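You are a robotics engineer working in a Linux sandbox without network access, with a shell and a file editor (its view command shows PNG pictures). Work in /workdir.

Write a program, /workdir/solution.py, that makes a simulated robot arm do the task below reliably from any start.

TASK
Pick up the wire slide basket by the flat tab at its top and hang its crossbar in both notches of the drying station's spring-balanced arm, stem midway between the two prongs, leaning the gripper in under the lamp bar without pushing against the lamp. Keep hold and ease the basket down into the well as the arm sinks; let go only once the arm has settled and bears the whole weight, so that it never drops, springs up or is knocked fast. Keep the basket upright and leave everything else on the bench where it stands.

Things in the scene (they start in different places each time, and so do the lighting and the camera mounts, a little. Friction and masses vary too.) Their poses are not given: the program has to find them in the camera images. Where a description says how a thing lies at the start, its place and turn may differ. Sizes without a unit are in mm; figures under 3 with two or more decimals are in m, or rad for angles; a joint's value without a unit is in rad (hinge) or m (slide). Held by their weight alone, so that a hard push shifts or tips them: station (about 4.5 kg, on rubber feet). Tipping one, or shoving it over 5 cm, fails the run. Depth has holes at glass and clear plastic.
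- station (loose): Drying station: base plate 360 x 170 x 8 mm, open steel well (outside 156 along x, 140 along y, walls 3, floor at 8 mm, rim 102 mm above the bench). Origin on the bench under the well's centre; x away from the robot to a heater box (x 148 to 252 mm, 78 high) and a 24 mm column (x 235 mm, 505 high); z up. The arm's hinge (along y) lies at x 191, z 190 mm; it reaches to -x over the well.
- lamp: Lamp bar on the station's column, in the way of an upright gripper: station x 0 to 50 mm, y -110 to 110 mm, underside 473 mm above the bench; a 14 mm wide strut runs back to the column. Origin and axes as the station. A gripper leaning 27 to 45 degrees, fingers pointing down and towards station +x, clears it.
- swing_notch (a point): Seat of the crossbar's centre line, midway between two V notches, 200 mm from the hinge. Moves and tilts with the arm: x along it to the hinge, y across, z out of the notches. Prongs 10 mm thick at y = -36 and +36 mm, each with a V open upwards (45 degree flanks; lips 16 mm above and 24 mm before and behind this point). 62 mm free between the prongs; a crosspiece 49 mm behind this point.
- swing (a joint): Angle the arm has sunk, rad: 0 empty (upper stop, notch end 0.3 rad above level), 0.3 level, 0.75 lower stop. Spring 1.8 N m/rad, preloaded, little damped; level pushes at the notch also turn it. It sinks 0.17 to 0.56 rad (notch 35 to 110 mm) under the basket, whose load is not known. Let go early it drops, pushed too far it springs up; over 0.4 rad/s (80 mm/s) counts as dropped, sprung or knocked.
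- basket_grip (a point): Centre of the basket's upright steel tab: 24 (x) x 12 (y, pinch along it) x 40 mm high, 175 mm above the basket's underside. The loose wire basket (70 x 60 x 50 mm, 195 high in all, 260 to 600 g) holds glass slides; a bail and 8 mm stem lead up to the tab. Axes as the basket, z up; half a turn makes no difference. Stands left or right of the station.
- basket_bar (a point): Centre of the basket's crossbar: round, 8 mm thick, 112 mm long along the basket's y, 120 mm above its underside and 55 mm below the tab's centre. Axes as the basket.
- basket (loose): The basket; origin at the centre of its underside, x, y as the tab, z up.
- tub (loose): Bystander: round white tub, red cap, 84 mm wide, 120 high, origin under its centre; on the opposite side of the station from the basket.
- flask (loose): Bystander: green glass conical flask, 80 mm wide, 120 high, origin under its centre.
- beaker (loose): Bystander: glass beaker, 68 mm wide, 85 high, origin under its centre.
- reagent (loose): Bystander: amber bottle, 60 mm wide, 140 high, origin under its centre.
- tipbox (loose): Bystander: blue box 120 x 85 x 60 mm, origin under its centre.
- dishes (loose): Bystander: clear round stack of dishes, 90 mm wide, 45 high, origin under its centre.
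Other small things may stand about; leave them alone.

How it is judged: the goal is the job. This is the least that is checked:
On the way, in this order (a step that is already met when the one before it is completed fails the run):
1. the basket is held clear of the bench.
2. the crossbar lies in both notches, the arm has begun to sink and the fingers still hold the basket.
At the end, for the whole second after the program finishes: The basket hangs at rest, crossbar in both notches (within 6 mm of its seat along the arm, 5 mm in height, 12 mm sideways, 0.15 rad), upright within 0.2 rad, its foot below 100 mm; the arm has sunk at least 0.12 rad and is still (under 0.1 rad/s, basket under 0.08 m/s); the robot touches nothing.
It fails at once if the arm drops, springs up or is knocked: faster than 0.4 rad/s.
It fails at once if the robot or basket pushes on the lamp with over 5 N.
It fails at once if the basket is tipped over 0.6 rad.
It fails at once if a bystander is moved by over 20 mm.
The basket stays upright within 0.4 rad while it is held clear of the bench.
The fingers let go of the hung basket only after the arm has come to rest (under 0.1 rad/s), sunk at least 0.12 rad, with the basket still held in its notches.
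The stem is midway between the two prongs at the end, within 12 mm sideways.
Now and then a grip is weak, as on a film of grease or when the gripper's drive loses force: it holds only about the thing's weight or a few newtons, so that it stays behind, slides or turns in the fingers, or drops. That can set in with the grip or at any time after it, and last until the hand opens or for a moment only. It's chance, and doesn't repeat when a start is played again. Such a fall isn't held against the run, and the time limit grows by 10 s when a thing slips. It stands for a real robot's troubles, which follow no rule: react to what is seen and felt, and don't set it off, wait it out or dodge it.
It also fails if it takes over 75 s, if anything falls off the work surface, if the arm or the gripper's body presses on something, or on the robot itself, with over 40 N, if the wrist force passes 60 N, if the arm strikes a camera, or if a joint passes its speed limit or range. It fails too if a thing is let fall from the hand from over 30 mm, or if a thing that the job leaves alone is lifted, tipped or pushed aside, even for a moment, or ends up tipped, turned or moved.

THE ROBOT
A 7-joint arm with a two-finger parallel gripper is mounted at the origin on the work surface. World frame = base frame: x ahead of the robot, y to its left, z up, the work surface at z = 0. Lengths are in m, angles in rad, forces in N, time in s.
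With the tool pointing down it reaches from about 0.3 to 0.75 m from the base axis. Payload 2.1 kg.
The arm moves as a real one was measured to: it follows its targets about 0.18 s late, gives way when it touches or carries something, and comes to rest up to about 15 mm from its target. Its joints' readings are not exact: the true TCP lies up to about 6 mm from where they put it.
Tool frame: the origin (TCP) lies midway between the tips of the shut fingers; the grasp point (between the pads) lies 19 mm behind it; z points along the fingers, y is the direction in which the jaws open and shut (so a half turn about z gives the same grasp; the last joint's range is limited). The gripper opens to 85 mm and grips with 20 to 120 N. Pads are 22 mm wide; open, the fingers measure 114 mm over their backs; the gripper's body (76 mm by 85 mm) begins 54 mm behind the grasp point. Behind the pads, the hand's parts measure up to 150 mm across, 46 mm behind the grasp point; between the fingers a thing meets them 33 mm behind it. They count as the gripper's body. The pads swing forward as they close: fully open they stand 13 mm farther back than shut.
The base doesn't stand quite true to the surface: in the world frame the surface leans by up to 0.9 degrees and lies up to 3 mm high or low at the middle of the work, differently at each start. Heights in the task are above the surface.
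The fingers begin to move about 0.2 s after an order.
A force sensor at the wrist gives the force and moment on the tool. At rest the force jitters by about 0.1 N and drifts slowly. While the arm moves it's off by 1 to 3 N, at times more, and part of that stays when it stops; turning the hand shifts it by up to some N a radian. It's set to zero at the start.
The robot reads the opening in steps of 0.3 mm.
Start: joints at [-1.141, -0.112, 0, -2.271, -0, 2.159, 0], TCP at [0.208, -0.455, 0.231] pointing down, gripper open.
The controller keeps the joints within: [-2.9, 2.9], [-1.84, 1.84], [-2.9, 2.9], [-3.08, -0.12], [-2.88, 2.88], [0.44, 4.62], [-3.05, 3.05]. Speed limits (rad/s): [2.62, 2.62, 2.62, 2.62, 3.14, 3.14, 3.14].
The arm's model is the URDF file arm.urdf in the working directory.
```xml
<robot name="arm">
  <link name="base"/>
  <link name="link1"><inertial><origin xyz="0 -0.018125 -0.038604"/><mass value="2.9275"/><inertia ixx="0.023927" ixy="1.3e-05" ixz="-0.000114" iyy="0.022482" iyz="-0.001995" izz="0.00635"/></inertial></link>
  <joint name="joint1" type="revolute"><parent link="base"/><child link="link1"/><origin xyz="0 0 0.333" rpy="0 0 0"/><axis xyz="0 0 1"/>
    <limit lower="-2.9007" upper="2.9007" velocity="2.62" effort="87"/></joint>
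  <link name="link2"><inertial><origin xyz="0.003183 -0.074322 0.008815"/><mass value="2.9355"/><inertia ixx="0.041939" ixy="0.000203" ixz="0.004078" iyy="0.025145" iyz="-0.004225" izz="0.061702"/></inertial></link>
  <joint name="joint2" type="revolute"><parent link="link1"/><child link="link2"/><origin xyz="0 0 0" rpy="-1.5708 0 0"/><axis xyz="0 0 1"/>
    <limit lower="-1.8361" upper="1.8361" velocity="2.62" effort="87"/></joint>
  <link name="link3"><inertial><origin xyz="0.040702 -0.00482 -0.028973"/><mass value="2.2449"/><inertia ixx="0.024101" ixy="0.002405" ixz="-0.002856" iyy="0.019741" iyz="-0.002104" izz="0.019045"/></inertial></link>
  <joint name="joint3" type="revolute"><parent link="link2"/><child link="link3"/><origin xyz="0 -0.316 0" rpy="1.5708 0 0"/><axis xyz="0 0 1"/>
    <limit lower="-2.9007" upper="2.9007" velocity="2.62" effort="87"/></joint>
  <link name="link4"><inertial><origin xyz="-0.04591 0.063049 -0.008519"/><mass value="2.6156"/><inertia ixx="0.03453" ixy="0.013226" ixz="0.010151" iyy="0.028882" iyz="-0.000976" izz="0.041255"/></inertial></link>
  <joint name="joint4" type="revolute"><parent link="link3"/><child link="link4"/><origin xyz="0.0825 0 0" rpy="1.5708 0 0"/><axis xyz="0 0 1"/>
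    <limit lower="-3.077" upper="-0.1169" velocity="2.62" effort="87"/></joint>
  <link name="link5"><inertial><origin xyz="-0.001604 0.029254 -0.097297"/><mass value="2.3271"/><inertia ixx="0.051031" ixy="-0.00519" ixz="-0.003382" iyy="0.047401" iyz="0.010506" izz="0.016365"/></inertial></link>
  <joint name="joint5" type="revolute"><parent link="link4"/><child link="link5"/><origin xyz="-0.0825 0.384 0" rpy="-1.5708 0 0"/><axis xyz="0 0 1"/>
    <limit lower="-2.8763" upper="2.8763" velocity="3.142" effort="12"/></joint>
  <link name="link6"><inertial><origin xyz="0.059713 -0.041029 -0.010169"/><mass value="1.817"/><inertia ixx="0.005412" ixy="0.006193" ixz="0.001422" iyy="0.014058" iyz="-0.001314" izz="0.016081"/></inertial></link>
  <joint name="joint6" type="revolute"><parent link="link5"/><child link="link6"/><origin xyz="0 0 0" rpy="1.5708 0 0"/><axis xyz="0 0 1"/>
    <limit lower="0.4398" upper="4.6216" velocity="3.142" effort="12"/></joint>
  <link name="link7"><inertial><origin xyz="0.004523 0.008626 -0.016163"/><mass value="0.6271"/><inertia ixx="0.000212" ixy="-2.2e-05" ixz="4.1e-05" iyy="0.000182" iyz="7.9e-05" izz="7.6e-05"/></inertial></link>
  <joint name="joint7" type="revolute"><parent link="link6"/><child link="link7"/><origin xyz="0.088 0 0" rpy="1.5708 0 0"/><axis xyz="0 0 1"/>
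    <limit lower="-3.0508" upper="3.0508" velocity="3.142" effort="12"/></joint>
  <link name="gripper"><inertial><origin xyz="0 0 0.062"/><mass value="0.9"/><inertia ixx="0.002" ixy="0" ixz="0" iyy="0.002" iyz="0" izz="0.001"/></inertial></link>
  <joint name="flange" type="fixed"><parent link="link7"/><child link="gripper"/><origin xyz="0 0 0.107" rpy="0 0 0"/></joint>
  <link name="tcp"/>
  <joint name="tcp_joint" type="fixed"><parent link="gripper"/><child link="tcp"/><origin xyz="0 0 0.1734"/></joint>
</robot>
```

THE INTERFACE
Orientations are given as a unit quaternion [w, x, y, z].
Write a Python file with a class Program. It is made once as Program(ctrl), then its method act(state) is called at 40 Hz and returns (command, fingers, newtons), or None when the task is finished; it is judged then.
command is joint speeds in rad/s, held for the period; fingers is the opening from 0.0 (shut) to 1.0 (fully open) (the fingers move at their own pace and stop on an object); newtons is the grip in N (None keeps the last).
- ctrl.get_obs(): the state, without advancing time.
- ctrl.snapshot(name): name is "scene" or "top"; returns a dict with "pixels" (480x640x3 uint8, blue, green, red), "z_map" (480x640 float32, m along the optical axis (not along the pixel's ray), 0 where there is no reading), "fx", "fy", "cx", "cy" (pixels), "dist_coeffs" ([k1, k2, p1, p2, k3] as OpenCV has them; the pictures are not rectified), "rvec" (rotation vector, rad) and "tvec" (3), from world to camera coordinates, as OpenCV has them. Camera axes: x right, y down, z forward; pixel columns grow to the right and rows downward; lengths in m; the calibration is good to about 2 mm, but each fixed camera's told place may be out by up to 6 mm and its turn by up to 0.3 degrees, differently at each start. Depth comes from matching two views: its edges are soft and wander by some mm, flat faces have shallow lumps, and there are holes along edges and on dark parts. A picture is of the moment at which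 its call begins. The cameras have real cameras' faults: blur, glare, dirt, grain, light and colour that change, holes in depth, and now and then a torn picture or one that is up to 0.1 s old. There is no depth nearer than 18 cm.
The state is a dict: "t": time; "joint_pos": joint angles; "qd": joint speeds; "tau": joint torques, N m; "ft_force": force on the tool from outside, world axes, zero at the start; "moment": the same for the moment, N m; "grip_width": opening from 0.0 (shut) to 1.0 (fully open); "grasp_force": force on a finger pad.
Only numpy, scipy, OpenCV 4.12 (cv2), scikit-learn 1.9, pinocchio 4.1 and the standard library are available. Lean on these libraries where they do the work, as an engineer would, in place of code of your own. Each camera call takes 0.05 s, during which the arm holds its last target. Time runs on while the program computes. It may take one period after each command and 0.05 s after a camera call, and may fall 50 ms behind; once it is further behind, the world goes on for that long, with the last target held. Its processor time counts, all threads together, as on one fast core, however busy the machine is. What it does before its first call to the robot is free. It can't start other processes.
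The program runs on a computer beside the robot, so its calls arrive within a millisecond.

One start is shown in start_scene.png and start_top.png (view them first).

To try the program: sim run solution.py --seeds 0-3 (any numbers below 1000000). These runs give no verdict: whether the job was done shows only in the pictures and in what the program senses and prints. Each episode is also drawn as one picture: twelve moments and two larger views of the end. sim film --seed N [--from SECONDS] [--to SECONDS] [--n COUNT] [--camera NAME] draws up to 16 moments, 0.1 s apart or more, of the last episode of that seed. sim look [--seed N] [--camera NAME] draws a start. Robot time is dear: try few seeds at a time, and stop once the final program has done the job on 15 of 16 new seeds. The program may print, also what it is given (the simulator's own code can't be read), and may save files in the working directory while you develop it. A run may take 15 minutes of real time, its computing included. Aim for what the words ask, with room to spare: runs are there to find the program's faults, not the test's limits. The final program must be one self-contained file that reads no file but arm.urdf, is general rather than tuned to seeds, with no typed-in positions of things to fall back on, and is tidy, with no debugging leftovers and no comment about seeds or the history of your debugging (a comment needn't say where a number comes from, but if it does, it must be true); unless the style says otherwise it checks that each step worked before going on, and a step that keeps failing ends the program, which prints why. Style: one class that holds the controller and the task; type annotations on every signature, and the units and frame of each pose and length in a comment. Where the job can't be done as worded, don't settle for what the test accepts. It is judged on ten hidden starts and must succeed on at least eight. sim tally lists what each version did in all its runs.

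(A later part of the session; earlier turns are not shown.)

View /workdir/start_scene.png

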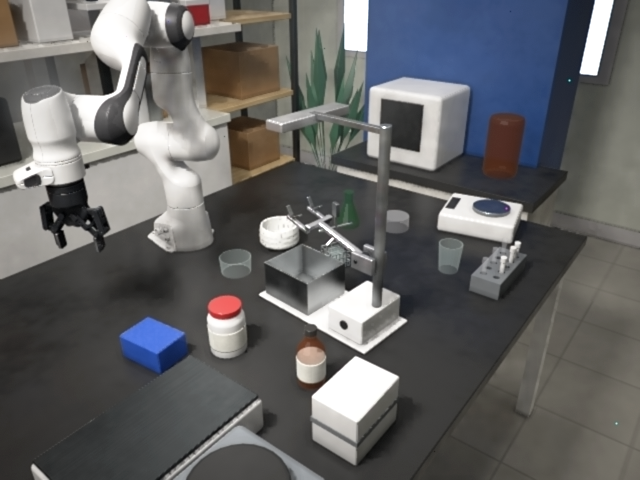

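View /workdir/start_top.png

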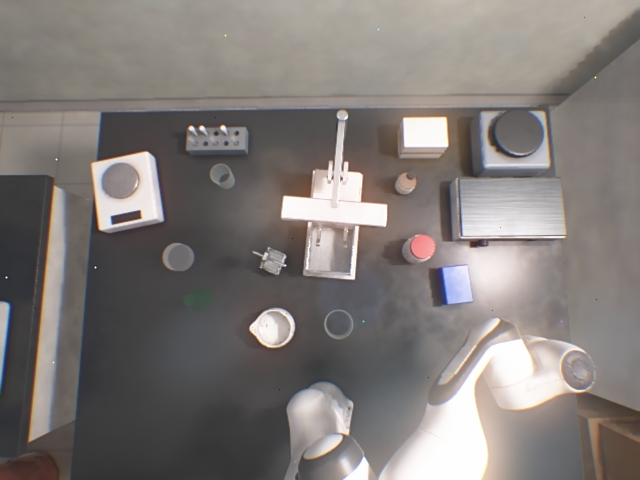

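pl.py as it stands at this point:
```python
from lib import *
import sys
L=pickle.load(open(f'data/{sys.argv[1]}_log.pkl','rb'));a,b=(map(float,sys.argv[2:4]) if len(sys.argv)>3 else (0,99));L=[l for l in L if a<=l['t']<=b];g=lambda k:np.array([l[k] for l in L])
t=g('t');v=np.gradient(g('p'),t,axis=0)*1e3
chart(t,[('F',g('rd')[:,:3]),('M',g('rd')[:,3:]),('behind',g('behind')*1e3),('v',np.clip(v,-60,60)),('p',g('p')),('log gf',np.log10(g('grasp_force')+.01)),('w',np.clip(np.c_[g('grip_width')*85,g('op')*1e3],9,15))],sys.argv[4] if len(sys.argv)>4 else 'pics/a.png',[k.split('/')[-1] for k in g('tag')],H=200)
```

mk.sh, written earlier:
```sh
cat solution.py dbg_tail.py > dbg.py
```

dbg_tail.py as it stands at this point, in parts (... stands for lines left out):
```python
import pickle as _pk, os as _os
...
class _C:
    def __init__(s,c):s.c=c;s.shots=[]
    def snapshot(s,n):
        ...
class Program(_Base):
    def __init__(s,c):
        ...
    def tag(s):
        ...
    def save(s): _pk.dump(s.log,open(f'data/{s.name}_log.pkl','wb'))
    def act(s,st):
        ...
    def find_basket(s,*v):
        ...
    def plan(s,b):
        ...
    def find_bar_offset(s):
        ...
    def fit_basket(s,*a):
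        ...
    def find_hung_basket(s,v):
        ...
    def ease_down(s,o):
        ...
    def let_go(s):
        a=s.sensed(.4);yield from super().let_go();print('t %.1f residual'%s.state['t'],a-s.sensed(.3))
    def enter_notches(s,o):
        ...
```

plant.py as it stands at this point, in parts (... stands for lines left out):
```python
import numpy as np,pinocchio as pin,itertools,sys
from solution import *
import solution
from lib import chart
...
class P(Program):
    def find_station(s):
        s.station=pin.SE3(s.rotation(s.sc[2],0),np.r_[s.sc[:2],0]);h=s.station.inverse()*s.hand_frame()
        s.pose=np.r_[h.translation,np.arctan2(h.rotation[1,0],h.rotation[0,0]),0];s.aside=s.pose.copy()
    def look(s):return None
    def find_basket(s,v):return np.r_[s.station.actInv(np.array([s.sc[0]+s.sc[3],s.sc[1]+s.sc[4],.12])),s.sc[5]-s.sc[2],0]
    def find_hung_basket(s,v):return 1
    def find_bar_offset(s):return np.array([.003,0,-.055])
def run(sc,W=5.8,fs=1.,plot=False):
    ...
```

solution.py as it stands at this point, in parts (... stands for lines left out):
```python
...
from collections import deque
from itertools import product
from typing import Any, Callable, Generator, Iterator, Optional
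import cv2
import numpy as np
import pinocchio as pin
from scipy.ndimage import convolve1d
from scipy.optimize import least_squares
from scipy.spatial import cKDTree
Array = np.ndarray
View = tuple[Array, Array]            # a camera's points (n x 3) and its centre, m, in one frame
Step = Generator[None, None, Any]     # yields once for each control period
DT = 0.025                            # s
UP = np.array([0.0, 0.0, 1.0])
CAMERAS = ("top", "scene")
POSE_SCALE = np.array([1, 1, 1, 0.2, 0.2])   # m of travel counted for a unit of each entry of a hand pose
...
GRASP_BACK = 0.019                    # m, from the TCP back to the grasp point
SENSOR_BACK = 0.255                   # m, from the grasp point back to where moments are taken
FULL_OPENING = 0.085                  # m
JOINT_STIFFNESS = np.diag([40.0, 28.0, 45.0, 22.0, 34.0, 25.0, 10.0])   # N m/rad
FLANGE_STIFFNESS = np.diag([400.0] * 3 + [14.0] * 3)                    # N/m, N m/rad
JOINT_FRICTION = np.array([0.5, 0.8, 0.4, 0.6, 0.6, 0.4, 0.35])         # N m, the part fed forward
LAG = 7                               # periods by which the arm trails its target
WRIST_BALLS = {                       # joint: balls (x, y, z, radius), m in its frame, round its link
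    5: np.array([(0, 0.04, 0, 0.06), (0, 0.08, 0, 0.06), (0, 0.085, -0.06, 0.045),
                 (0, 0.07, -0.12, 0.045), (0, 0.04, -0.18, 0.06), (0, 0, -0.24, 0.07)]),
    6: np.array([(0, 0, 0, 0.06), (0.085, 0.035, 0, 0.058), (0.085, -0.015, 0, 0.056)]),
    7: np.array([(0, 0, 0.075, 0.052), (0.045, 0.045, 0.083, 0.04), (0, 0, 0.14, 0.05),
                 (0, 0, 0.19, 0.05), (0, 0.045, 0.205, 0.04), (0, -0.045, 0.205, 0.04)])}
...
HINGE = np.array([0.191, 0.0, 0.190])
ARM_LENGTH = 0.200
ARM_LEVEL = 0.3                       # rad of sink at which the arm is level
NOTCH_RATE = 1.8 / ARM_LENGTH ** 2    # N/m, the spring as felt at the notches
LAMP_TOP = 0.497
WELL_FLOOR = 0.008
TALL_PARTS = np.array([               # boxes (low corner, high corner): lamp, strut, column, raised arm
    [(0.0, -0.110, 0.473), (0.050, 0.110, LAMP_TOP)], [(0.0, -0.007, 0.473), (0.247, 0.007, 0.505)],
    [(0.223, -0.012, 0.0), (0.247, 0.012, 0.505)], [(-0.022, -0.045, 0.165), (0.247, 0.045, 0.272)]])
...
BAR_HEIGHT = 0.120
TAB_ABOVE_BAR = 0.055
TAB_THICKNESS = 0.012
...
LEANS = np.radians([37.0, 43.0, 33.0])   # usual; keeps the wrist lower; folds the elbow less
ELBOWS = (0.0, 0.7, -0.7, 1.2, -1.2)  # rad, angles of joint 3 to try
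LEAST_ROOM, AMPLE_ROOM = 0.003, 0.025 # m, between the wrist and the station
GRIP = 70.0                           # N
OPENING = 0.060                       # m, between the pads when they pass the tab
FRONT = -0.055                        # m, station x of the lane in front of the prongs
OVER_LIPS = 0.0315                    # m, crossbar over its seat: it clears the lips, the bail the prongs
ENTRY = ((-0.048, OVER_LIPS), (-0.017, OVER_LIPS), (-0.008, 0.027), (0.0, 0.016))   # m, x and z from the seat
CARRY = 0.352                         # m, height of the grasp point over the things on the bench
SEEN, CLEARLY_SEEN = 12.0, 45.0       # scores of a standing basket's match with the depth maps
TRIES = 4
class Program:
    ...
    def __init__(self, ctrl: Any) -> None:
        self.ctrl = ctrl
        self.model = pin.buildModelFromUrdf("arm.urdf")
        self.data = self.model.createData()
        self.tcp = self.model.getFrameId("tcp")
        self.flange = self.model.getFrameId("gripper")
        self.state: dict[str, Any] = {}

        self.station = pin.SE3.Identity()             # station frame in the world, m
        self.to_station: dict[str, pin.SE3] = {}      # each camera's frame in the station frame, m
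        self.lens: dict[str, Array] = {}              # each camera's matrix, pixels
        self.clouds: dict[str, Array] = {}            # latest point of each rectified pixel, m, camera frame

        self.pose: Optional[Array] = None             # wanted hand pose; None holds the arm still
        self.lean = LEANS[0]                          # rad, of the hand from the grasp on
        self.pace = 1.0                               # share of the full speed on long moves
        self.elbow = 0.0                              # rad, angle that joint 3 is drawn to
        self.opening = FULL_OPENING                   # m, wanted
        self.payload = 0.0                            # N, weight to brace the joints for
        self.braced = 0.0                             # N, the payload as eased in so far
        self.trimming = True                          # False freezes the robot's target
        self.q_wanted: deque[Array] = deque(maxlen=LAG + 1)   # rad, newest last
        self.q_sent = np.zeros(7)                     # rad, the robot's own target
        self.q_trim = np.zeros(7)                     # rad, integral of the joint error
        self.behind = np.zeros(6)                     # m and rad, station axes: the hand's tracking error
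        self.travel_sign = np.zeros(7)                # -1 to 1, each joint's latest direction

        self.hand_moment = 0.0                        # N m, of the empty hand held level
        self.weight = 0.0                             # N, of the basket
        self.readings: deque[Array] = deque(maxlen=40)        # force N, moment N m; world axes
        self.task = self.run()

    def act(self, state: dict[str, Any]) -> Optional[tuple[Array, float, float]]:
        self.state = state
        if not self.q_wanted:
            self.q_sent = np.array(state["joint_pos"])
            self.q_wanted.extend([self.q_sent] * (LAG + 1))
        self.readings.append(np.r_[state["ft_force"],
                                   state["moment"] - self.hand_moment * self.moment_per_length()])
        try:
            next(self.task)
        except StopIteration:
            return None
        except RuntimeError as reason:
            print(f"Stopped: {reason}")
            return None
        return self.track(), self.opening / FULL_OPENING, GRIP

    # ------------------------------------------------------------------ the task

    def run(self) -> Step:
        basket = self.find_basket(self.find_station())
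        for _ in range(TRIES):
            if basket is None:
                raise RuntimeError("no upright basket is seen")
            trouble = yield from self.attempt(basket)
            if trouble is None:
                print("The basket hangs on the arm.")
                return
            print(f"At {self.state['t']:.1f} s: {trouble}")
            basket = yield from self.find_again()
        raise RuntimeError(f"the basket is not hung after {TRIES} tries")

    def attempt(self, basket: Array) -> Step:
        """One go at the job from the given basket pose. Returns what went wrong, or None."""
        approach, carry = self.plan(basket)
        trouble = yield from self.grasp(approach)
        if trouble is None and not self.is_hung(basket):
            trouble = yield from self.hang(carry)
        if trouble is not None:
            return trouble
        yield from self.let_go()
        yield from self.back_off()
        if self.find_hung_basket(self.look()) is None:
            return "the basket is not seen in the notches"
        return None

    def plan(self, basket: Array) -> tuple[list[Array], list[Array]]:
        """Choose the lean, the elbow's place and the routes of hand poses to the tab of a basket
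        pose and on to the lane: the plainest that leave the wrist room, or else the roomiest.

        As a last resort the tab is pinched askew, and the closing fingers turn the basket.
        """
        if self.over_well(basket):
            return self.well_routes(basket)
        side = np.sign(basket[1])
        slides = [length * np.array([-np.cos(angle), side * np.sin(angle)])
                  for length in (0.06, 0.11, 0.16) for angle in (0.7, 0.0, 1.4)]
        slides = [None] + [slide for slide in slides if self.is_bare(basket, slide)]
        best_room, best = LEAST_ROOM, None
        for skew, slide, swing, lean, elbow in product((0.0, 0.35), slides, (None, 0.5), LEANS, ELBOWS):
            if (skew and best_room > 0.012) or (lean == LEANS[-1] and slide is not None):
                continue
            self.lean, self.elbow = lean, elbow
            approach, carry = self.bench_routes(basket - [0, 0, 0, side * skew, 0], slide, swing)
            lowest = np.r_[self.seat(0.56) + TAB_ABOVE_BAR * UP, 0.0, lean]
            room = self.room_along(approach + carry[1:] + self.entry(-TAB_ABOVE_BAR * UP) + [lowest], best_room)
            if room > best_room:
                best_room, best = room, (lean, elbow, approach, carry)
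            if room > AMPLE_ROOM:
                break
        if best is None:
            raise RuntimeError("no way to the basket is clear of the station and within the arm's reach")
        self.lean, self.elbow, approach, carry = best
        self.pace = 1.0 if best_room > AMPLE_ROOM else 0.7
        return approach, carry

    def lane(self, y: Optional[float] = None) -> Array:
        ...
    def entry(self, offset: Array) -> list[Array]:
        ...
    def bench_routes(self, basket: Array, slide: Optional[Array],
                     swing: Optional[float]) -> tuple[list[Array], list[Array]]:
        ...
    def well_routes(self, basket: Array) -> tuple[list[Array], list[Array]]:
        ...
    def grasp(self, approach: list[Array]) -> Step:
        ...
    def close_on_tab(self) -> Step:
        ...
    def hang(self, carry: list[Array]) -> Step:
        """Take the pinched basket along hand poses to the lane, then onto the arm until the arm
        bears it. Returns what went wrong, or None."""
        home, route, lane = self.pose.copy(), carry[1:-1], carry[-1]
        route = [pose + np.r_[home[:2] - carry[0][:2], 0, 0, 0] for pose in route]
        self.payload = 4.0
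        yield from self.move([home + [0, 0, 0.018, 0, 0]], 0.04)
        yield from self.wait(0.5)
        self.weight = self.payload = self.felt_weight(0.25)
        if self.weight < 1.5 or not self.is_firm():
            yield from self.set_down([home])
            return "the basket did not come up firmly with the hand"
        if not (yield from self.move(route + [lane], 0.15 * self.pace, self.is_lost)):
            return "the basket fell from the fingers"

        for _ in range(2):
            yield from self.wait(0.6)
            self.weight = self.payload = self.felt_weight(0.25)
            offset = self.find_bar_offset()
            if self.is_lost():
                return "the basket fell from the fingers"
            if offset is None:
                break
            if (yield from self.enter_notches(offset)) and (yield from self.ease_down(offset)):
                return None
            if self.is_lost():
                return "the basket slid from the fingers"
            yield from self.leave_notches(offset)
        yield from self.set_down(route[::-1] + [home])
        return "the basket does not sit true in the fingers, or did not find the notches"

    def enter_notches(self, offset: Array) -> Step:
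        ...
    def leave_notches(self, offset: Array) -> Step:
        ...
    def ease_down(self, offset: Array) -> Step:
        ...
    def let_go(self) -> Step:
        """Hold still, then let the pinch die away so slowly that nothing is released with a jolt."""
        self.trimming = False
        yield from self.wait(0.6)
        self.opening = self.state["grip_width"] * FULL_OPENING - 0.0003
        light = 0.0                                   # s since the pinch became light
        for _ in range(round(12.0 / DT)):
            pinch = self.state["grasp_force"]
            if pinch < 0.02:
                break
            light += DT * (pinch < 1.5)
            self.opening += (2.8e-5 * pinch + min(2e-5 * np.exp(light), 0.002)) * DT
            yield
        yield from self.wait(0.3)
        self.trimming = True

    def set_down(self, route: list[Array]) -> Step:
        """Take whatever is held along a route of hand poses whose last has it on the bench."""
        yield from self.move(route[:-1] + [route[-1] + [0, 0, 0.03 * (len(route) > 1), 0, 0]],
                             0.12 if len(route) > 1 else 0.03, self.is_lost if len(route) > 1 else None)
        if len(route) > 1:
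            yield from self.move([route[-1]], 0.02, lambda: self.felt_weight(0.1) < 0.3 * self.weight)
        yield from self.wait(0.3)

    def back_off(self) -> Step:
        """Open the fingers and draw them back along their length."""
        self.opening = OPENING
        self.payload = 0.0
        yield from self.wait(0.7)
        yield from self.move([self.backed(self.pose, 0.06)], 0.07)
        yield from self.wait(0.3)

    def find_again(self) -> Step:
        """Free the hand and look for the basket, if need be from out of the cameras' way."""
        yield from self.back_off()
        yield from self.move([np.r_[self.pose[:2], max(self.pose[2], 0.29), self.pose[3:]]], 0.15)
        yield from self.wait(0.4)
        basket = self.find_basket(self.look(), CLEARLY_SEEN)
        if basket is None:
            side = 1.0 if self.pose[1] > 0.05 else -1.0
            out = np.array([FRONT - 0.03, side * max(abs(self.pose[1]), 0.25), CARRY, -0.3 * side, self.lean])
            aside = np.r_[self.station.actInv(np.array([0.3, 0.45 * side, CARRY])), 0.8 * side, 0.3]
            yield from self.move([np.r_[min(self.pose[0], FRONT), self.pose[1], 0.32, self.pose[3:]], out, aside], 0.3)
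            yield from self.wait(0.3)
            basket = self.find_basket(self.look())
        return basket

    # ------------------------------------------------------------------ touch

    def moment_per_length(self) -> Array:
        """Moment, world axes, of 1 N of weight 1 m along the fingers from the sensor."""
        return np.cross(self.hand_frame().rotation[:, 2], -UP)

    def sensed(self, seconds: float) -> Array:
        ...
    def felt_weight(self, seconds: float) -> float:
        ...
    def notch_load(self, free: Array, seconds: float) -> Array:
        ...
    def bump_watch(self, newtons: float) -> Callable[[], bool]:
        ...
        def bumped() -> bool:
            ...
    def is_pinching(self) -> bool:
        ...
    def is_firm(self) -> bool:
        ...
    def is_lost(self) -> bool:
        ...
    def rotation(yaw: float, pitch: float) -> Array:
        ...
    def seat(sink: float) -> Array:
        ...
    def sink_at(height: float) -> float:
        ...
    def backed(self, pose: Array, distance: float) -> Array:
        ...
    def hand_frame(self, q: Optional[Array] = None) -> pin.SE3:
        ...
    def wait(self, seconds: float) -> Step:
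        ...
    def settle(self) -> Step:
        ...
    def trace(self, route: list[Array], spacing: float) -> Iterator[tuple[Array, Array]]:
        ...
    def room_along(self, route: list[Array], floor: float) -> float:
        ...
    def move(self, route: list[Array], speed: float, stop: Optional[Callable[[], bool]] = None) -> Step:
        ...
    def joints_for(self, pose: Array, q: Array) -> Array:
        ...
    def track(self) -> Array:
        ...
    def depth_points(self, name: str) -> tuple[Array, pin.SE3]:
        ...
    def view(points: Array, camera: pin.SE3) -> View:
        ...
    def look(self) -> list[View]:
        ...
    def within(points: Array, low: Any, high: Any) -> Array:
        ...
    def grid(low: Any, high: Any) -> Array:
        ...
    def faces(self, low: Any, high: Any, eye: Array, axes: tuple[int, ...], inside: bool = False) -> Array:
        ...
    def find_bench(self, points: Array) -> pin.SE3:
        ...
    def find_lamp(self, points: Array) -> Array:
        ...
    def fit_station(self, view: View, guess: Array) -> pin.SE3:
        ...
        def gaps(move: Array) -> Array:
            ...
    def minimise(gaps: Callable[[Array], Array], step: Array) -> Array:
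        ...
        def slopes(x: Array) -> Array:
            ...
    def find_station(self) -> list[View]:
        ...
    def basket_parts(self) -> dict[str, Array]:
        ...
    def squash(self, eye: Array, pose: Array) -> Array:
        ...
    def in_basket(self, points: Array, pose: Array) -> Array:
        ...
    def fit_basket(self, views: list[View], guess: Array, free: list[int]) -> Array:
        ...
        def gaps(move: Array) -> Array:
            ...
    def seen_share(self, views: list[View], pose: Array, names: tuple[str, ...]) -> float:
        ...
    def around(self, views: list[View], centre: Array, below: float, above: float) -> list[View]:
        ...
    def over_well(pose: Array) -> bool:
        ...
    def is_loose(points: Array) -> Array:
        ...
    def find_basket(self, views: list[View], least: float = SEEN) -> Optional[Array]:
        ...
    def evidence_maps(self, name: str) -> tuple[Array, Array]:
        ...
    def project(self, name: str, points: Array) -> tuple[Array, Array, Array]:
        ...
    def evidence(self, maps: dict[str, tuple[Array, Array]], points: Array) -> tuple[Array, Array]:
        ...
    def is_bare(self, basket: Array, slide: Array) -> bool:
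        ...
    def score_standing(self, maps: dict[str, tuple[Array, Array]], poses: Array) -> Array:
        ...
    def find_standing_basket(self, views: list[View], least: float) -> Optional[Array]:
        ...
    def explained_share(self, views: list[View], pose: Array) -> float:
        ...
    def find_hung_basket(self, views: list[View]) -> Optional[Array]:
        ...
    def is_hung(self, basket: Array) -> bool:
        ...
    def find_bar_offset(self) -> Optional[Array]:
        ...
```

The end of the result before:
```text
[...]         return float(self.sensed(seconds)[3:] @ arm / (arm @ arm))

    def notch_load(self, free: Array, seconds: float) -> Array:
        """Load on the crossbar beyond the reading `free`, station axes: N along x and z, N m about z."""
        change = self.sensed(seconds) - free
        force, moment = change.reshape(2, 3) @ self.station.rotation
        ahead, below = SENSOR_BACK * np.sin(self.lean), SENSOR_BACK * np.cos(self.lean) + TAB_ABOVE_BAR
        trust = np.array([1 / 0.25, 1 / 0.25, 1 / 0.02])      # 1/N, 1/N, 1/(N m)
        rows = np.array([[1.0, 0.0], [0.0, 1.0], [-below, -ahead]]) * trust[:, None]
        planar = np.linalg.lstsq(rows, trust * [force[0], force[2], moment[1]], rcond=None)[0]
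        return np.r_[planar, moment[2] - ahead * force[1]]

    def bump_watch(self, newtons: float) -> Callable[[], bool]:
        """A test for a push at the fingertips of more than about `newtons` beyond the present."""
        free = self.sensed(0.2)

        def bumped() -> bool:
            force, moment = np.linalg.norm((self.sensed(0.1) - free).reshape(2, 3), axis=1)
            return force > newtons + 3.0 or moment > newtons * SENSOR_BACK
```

```bash
cd /workdir; python - <<'E'
s=open('solution.py').read()
def rep(a,b):
    global s
    assert s.count(a)==1,a
    s=s.replace(a,b)
def cut(a,b,new):
    global s
    i=s.index(a);j=s.index(b,i);s=s[:i]+new+s[j:]
cut("    def run(self)","    def plan(self",'''    def run(self) -> Step:
        basket = self.find_basket(self.find_station())
        for _ in range(TRIES):
            if basket is None:
                raise RuntimeError("no upright basket is seen")
            approach, carry = self.plan(basket)
            trouble = yield from self.grasp(approach)
            if trouble is None and not self.is_hung(basket):
                trouble = yield from self.hang(carry)
            if trouble is None:
                trouble = yield from self.let_go()
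            else:
                yield from self.retreat(approach)
            if trouble is None:
                print("The basket hangs on the arm.")
                return
            print(f"At {self.state['t']:.1f} s: {trouble}")
            basket = yield from self.find_again()
        raise RuntimeError(f"the basket is not hung after {TRIES} tries")

''')
cut("        home, route, lane = self.pose.copy()","        for _ in range(2):",'''        home = self.pose.copy()
        route = [pose + np.r_[home[:2] - carry[0][:2], 0, 0, 0] for pose in carry[1:-1]]

        def must_stop() -> bool:
            over_home = np.linalg.norm(self.pose[:2] - home[:2]) < 0.01
            return self.is_lost() or (over_home and not self.is_firm())

        self.payload = 4.0
        yield from self.move([home + [0, 0, 0.018, 0, 0]], 0.04)
        yield from self.wait(0.5)
        self.weight = self.payload = self.felt_weight(0.25)
        if self.weight < 1.5 or not (yield from self.move(route + carry[-1:], 0.15 * self.pace, must_stop)):
            yield from self.set_down([], home)
            return "the grip did not hold"

''')
rep("self.set_down(route[::-1] + [home])","self.set_down(route[::-1], home)")
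rep('''        """Hold still, then let the pinch die away so slowly that nothing is released with a jolt."""''',
'''        """Hold still, let the pinch die away so slowly that nothing jolts, draw back and look.
        Returns what went wrong, or None."""''')
cut("        self.trimming = True\n\n    def set_down","    # ------------------------------------------------------------------ touch",'''        self.trimming = True
        yield from self.retreat([])
        return None if self.find_hung_basket(self.look()) is not None else "the basket is not seen in the notches"

    def set_down(self, route: list[Array], home: Array) -> Step:
        """Take the basket, if still held, back along hand poses and stand it where `home` took it."""
        if not self.is_pinching():
            return
        hover = home[2] + 0.045                       # m, allows for a tab that has slid down
        route = [np.r_[pose[:2], max(pose[2], hover), pose[3:]] for pose in route]
        route.append(np.r_[home[:2], hover if route else min(hover, self.pose[2]), home[3:]])
        if (yield from self.move(route, 0.12, self.is_lost)):
            yield from self.move([home], 0.025, lambda: self.felt_weight(0.1) < 0.3 * self.weight)

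    def retreat(self, approach: list[Array]) -> Step:
        """Open the fingers and withdraw: along their length at the station, else by the way they came."""
        self.opening = OPENING
        self.payload = 0.0
        yield from self.wait(0.7)
        if self.over_well(self.pose):
            yield from self.move([self.backed(self.pose, 0.06)], 0.07)
        elif self.pose[2] < approach[-3][2] + 0.02:
            clear, ready, grip = approach[-3:]
            free = np.r_[self.pose[:2] + ready[:2] - grip[:2], max(self.pose[2], ready[2]), self.pose[3:]]
            yield from self.move([free, clear, np.r_[clear[:2], max(clear[2], 0.29), clear[3:]]], 0.12)
        yield from self.wait(0.3)

    def find_again(self) -> Step:
        """Look for the basket from where the hand is, and if need be from out of the cameras' way."""
        basket = self.find_basket(self.look(), CLEARLY_SEEN)
        if basket is None:
            side = 1.0 if self.pose[1] > 0.05 else -1.0
            back = np.r_[min(self.pose[0], FRONT), self.pose[1], 0.32, self.pose[3:]]
            aside = np.r_[self.station.actInv(np.array([0.3, 0.45 * side, CARRY])), 0.8 * side, 0.3]
            yield from self.move([back, self.lane(side * max(abs(self.pose[1]), 0.25)), aside], 0.3)
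            yield from self.wait(0.3)
            basket = self.find_basket(self.look())
        return basket

''')
open('solution.py','w').write(s)
s=open('dbg_tail.py').read()
s=s.replace("a=s.sensed(.4);yield from super().let_go();print('t %.1f residual'%s.state['t'],a-s.sensed(.3))","""s.pre=s.sensed(.4);return (yield from super().let_go())
    def retreat(s,a):
        if not a: print('t %.1f residual'%s.state['t'],s.pre-s.sensed(.25))
        yield from super().retreat(a)""")
open('dbg_tail.py','w').write(s)
E
sed -i 's/    def look(s):return None/    def look(s):return None\n    def is_bare(s,*a):return True/' plant.py
OMP_NUM_THREADS=1 python -c "
from plant import *
run((.47,0,.04,.02,-.228,-.1));run((.55,.02,.05,.127,.164,0.05))" && sh mk.sh && sim run dbg.py --seeds 11,20,32,34,35,28 | grep -v drawn
```

```text
The basket hangs on the arm.
[ 0.47   0.     0.04   0.02  -0.228 -0.1  ] T 31.4 margin [1.76  0.945 1.416 0.047 2.287 1.272 2.048] v 0.99 err [7.82  8.848 6.152] lamp 0.025 [16.925 -0.002 -0.     0.32 ]
The basket hangs on the arm.
[0.55  0.02  0.05  0.127 0.164 0.05 ] T 36.8 margin [1.317 0.731 1.364 0.271 0.883 1.323 1.23 ] v 1.02 err [11.02   9.972  7.358] lamp 0.042 [23.425 -0.002 -0.001  0.319]
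seed 11: ran (53.19 s, 1.29 s of it while the program computed)
  peaks (forces smoothed over 0.04 s; joint_speed as a share of its limit): {'wrist_N': 6.52, 'joint_speed': 0.26}
  printed:
    hung None None
    basket [-0.1768  0.0966  0.12   -0.1937  0.    ]
    plan lean 37 elbow 0.0 pace 1.0 [0.    0.    0.115 0.    0.   ] skew -0.00
    name r54301 [ 0.543   0.0958 -0.0009] [-0.0049 -0.004  -0.2339]
    At 14.8 s: the grip did not hold
    hung None None
    basket [-0.181   0.0908  0.12   -0.2039  0.    ]
    plan lean 37 elbow 0.0 pace 1.0 [0.    0.    0.115 0.    0.   ] skew 0.00
    t 27.3 offset [-0.0005 -0.0026 -0.0561] fit [-0.0549 -0.0044  0.2805  0.      0.0138] W 5.89 F [-0.0091 -0.0226 -5.3818] hm 1.388
    entered True jolt 0.034 [-0.0554 -0.0034  0.031 ]
    t 38.9 eased True sink 0.516 off [ 0.0005 -0.0002  0.    ] yaw -0.016
    t 48.7 residual [-0.091  -0.3224  0.3461  0.1047 -0.0939 -0.0542]
    hung [-0.0053 -0.0011  0.1537  0.      0.    ] (0.48274622485298413, array([ 0.0003, -0.0011,  0.    ]))
    The basket hangs on the arm.
    room 0.030 at 30.9 q4min -2.85
seed 20: ran (47.92 s, 4.02 s of it while the program computed)
  peaks (forces smoothed over 0.04 s; joint_speed as a share of its limit): {'wrist_N': 5.31, 'joint_speed': 0.37}
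  printed:
    hung None None
    basket [0.0432 0.1583 0.12   0.2792 0.    ]
    plan lean 43 elbow -1.2 pace 0.7 [ 0.      0.      0.115  -0.7792  0.    ] skew -0.00
    name r55074 [0.5507 0.0218 0.0008] [-0.0125 -0.008   0.0138]
    t 25.5 offset [ 0.0018 -0.0031 -0.0512] fit [-0.0549 -0.0039  0.2843  0.      0.0012] W 4.72 F [-0.1696 -0.2201 -5.2101] hm 1.423
    entered True jolt 0.058 [-0.0549 -0.0027  0.0351]
    t 36.4 eased True sink 0.404 off [-0.0003 -0.0001  0.    ] yaw 0.004
    t 43.5 residual [ 0.2645  0.0118  0.0725  0.1982 -0.0334  0.0154]
    hung [-0.0067 -0.0017  0.1727  0.      0.    ] (0.3867028924073391, array([ 0.0016, -0.0017,  0.    ]))
    The basket hangs on the arm.
    room 0.026 at 11.1 q4min -2.81
seed 32: ran (50.65 s, 3.48 s of it while the program computed)
  peaks (forces smoothed over 0.04 s; joint_speed as a share of its limit): {'wrist_N': 6.44, 'joint_speed': 0.28}
  printed:
    hung None None
    basket [0.1254 0.1897 0.12   0.3809 0.    ]
    plan lean 37 elbow -0.7 pace 0.7 [ 0.      0.      0.115  -0.5309  0.    ] skew -0.35
    name r50203 [0.502  0.0461 0.001 ] [ 0.001  -0.0038 -0.0884]
    t 25.8 offset [-0.0038  0.006  -0.0509] fit [-0.0608  0.0049  0.285   0.      0.0012] W 5.80 F [ 0.2133  0.2211 -5.4905] hm 1.401
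    entered True jolt 0.047 [-0.0607  0.0051  0.036 ]
    t 37.3 eased True sink 0.506 off [ 0.0001 -0.0002  0.    ] yaw -0.016
    t 46.1 residual [-0.014  -0.5986  0.3318  0.0364 -0.112  -0.1149]
    hung [-0.0062 -0.0014  0.1511  0.      0.    ] (0.4956389228488577, array([-0.001 , -0.0014,  0.    ]))
    The basket hangs on the arm.
    room 0.009 at 10.6 q4min -2.88
seed 34: ran (68.17 s, 5.09 s of it while the program computed)
  peaks (forces smoothed over 0.04 s; joint_speed as a share of its limit): {'wrist_N': 5.14, 'joint_speed': 0.37}
  printed:
    hung None None
    basket [ 0.1354  0.1587  0.12   -0.0042  0.    ]
    plan lean 43 elbow 1.2 pace 1.0 [-0.1224  0.1031  0.04    0.      0.    ] skew 0.00
    name r51744 [ 0.5174  0.0066 -0.0007] [0.0023 0.0022 0.0812]
    At 21.4 s: the grip did not hold
    hung None None
    basket None
    hung None None
    basket [ 0.1355  0.1583  0.12   -0.0038  0.    ]
    plan lean 43 elbow 0.7 pace 1.0 [-0.0102  0.0591  0.04   -0.4962  0.    ] skew -0.00
    t 42.5 offset [ 0.0039  0.0008 -0.0528] fit [-0.0487 -0.0003  0.2844  0.      0.0009] W 4.40 F [ 0.0277 -0.0278 -4.1702] hm 1.398
    entered True jolt 0.024 [-0.0452  0.0017  0.0281]
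    t 54.4 eased True sink 0.361 off [0.     0.0004 0.    ] yaw -0.022
    t 63.5 residual [ 0.5315  0.1895  0.2908  0.248  -0.1356  0.0354]
    hung [-0.0091 -0.0014  0.1797  0.      0.    ] (0.35151692129686546, array([-0.0003, -0.0014,  0.    ]))
    The basket hangs on the arm.
    room 0.048 at 37.1 q4min -2.82
seed 35: ran (38.32 s, 0.92 s of it while the program computed)
  peaks (forces smoothed over 0.04 s; joint_speed as a share of its limit): {'wrist_N': 4.69, 'joint_speed': 0.3}
  printed:
    hung None None
    basket [-0.0644  0.2455  0.12   -0.156   0.    ]
    plan lean 37 elbow 0.0 pace 1.0 [0.    0.    0.115 0.    0.   ] skew -0.00
    name r53472 [ 0.5347 -0.0915 -0.0001] [0.0073 0.0007 0.2256]
    t 16.6 offset [-0.0004  0.0008 -0.0538] fit [-0.053  -0.0015  0.2797  0.      0.0167] W 3.80 F [-0.2807  0.1279 -3.7549] hm 1.425
    entered True jolt 0.022 [ 0.0009 -0.0002  0.0152]
    t 26.4 eased True sink 0.293 off [-0.0011 -0.      0.    ] yaw -0.012
    t 33.9 residual [ 0.3114 -0.3495  0.3117 -0.0073 -0.0615 -0.1049]
    hung [-0.0095 -0.0005  0.1916  0.      0.    ] (0.29205571320237766, array([-0.0005, -0.0005,  0.    ]))
    The basket hangs on the arm.
    room 0.030 at 20.1 q4min -3.02
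seed 28: ran (43.28 s, 0.98 s of it while the program computed)
  peaks (forces smoothed over 0.04 s; joint_speed as a share of its limit): {'wrist_N': 4.82, 'joint_speed': 0.3}
  printed:
    hung None None
    basket [ 0.1896 -0.4182  0.12    0.7859  0.    ]
    plan lean 37 elbow 0.0 pace 1.0 [0.    0.    0.115 0.    0.   ] skew 0.00
    name r49562 [0.4956 0.1134 0.0013] [ 0.0048 -0.0054 -0.2343]
    t 19.5 offset [-0.0131  0.006  -0.0602] fit [-0.0672  0.0093  0.2754  0.      0.0085] W 3.25 F [-0.1505 -0.0572 -3.6135] hm 1.450
    entered True jolt 0.022 [-0.0642  0.0037  0.0282]
    t 29.8 eased True sink 0.244 off [-0.001   0.0001  0.    ] yaw -0.007
    t 38.9 residual [ 0.0665 -0.5176 -0.4411  0.0043  0.0301 -0.0721]
    hung [-0.009  -0.0011  0.1914  0.      0.    ] (0.292927818002187, array([-0.    , -0.0011,  0.    ]))
    The basket hangs on the arm.
    room 0.017 at 24.3 q4min -2.93
6 run
```

```bash
cd /workdir; python pl.py r54301 9 24; python pl.py r51744 14 28 pics/b.png; sim film --seed 34 --from 8 --to 42 --n 16; sim tally | tail -3
```

View /workdir/pics/a.png

View /workdir/pics/b.png

```text
picture: /workdir/pics/part_1_34.png
version 8, dbg.py: 6 runs, on seeds 11,20,28,32,34-35; peak wrist force 2 N, highest fall 0 mm, largest shift of a thing to be left alone 0 mm
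version 9, dbg.py: 6 runs, on seeds 11,20,28,32,34-35; peak wrist force 6 N, highest fall 0 mm, largest shift of a thing to be left alone 0 mm
The program as it stands hasn't run.
```

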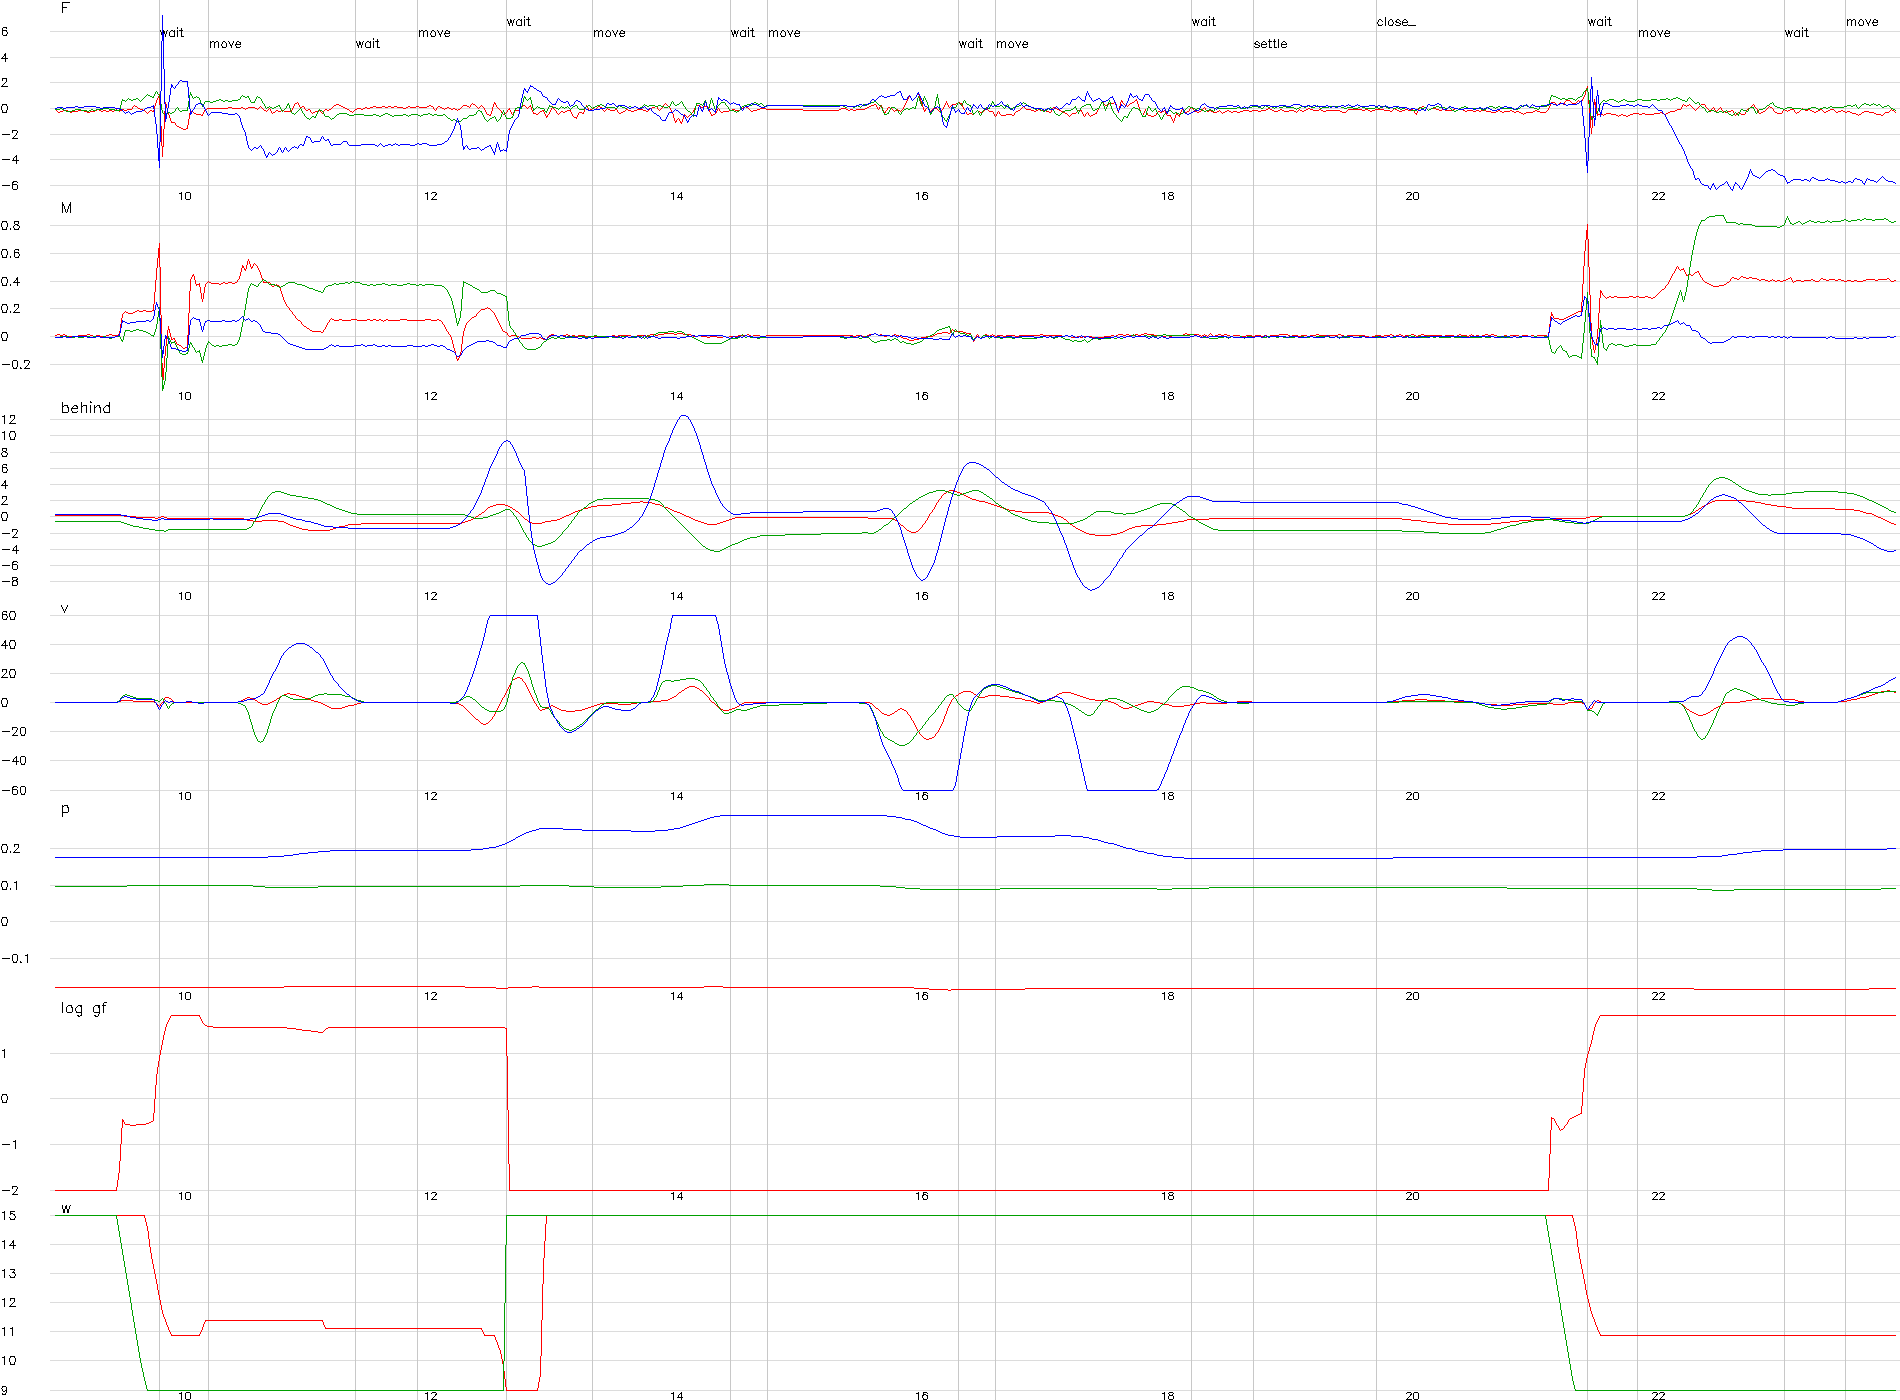

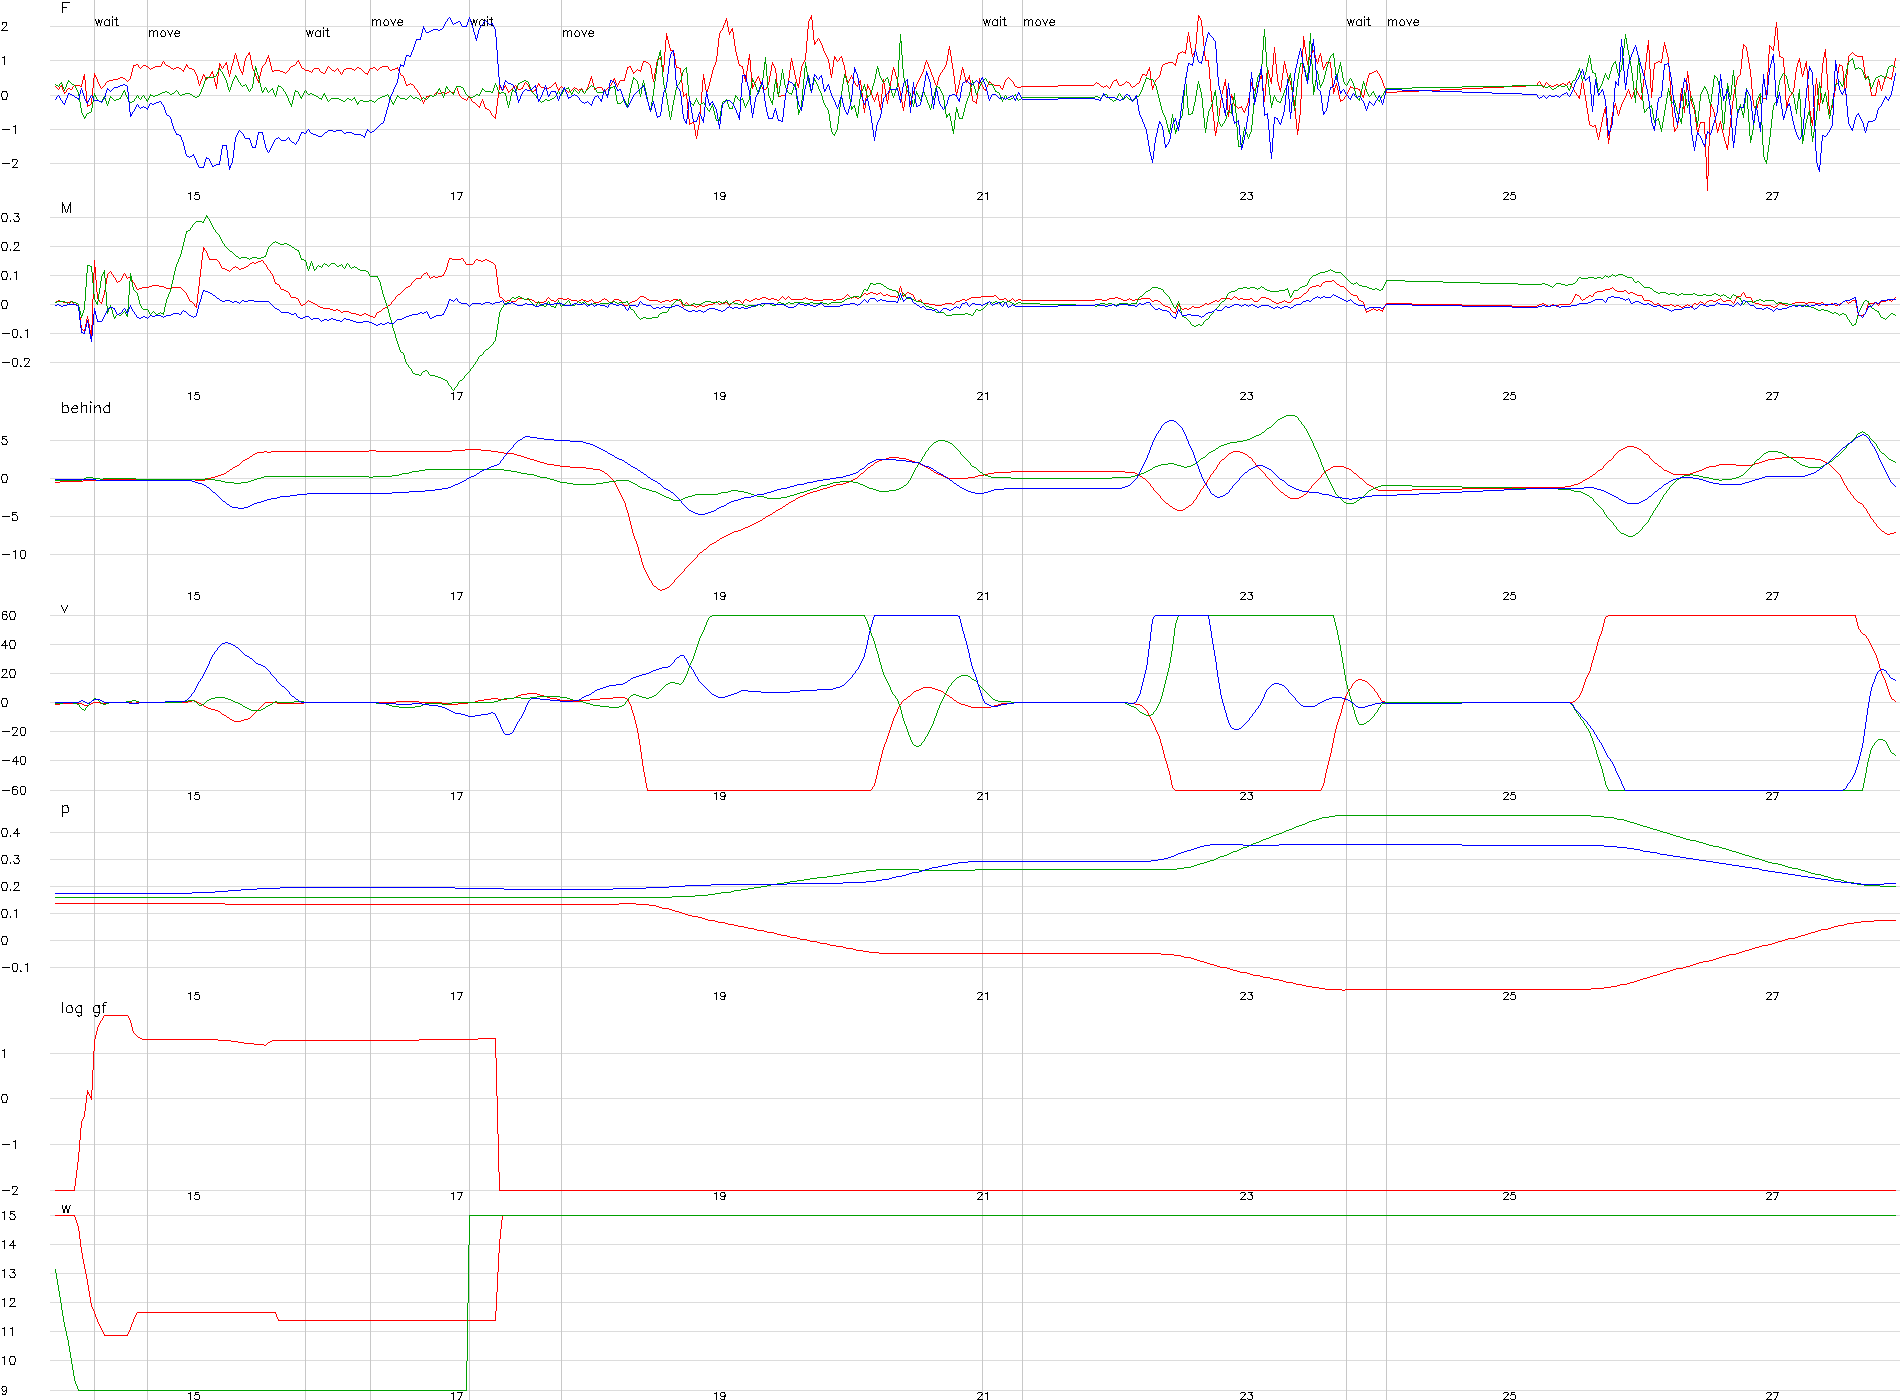

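```bash
cd /workdir; python - <<'E'
import pickle,numpy as np,glob
np.set_printoptions(precision=2,suppress=True,linewidth=200)
R=[]
for n in glob.glob('data/r*_log.pkl'):
    A=pickle.load(open(n,'rb'));T=[l['tag'] for l in A];F=np.array([l['rd'][2] for l in A])
    e=[i for i,t in enumerate(T) if 'ease' in t];lg=[i for i,t in enumerate(T) if t.endswith('let_go')]
    if not e or not lg: continue
    c=[i for i,t in enumerate(T) if 'close_on' in t or t=='grasp' or t=='close_on_tab']
    gf=np.array([l['grasp_force'] for l in A]);op=np.array([l['op'] for l in A])
    k=max(i for i in range(1,e[0]) if op[i]<op[i-1] and op[i-1]>=.0479 and op[i-1]==op[i-2]);f0=F[k-8:k+12].mean()
    w=next(i for i in range(k,e[0]) if A[i]['W']!=A[i-1]['W']);f1=F[w-10:w].mean()
    ws=max(i for i in range(k,e[0]) if A[i]['W']!=A[i-1]['W']);f2=F[ws-10:ws].mean();f3=F[e[0]-12:e[0]].mean()
    fe=F[lg[-1]:lg[-1]+25].mean();pre=F[e[-1]-8:e[-1]+16].mean();W=A[e[0]]['W']
    true=fe-f3
    print(n[5:11],'Wm %.2f Wm0 %.2f Wf %.2f  Wstage %.2f  Wfree %.2f true(fe-free) %.2f resid %.2f'%(W,A[w]['W'],f0-f1,f0-f2,f0-f3,true,pre-fe));R.append([W-true,f0-f1-true,f0-f2-true,f0-f3-true,pre-fe])
R=np.array(R);print(R.mean(0),R.std(0));print(np.corrcoef(R.T))
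for a in(.3,.5,.7,1):print(a,[ (R[:,4]+a*(R[:,j]-R[:,0])).std().round(3) for j in(1,2,3)],np.abs(R[:,4]+a*(R[:,1]-R[:,0])).max())
E
```

```text
r54313 Wm 5.84 Wm0 5.88 Wf 5.44  Wstage 5.26  Wfree 5.37 true(fe-free) 5.82 resid 0.24
r53388 Wm 4.16 Wm0 4.14 Wf 4.05  Wstage 4.03  Wfree 4.00 true(fe-free) 4.12 resid 0.10
r59916 Wm 4.44 Wm0 4.69 Wf 4.49  Wstage 4.48  Wfree 4.48 true(fe-free) 4.67 resid -0.12
r56119 Wm 3.63 Wm0 3.67 Wf 3.63  Wstage 3.72  Wfree 3.61 true(fe-free) 3.69 resid -0.02
r47691 Wm 5.74 Wm0 5.74 Wf 5.63  Wstage 5.40  Wfree 5.24 true(fe-free) 5.35 resid 0.34
r50203 Wm 5.80 Wm0 5.76 Wf 5.61  Wstage 5.60  Wfree 5.35 true(fe-free) 5.43 resid 0.37
r49171 Wm 4.75 Wm0 4.94 Wf 4.83  Wstage 4.91  Wfree 4.68 true(fe-free) 5.07 resid -0.26
r49562 Wm 3.25 Wm0 3.63 Wf 3.91  Wstage 3.89  Wfree 3.70 true(fe-free) 3.69 resid -0.40
r51744 Wm 4.40 Wm0 4.37 Wf 4.24  Wstage 4.07  Wfree 3.82 true(fe-free) 4.12 resid 0.28
r55919 Wm 5.35 Wm0 5.42 Wf 5.44  Wstage 5.44  Wfree 5.35 true(fe-free) 5.32 resid 0.05
r53472 Wm 3.80 Wm0 3.82 Wf 3.75  Wstage 3.69  Wfree 3.67 true(fe-free) 3.58 resid 0.19
r54408 Wm 3.00 Wm0 3.22 Wf 3.45  Wstage 3.49  Wfree 3.35 true(fe-free) 3.26 resid -0.11
r54301 Wm 5.89 Wm0 5.93 Wf 5.74  Wstage 5.51  Wfree 5.47 true(fe-free) 5.68 resid 0.38
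r55074 Wm 4.72 Wm0 4.72 Wf 4.78  Wstage 4.84  Wfree 4.69 true(fe-free) 4.60 resid 0.10
r50434 Wm 5.23 Wm0 5.22 Wf 5.17  Wstage 5.00  Wfree 5.12 true(fe-free) 5.19 resid 0.07
r52878 Wm 4.61 Wm0 4.73 Wf 4.50  Wstage 4.45  Wfree 4.24 true(fe-free) 4.28 resid 0.23
r47065 Wm 5.60 Wm0 5.66 Wf 5.80  Wstage 5.72  Wfree 5.59 true(fe-free) 5.91 resid -0.21
r57200 Wm 5.49 Wm0 5.50 Wf 5.14  Wstage 5.26  Wfree 5.09 true(fe-free) 5.51 resid 0.27
[ 0.02  0.02 -0.03 -0.14  0.08] [0.25 0.2  0.21 0.17 0.22]
[[ 1.    0.41  0.16  0.15  0.92]
 [ 0.41  1.    0.87  0.8   0.13]
 [ 0.16  0.87  1.    0.86 -0.11]
 [ 0.15  0.8   0.86  1.   -0.09]
 [ 0.92  0.13 -0.11 -0.09  1.  ]]
0.3 [np.float64(0.168), np.float64(0.155), np.float64(0.155)] 0.33993534148441584
0.5 [np.float64(0.141), np.float64(0.126), np.float64(0.122)] 0.3104840884762044
0.7 [np.float64(0.129), np.float64(0.121), np.float64(0.109)] 0.28103283546799296
1 [np.float64(0.145), np.float64(0.161), np.float64(0.137)] 0.3418837434442643
```

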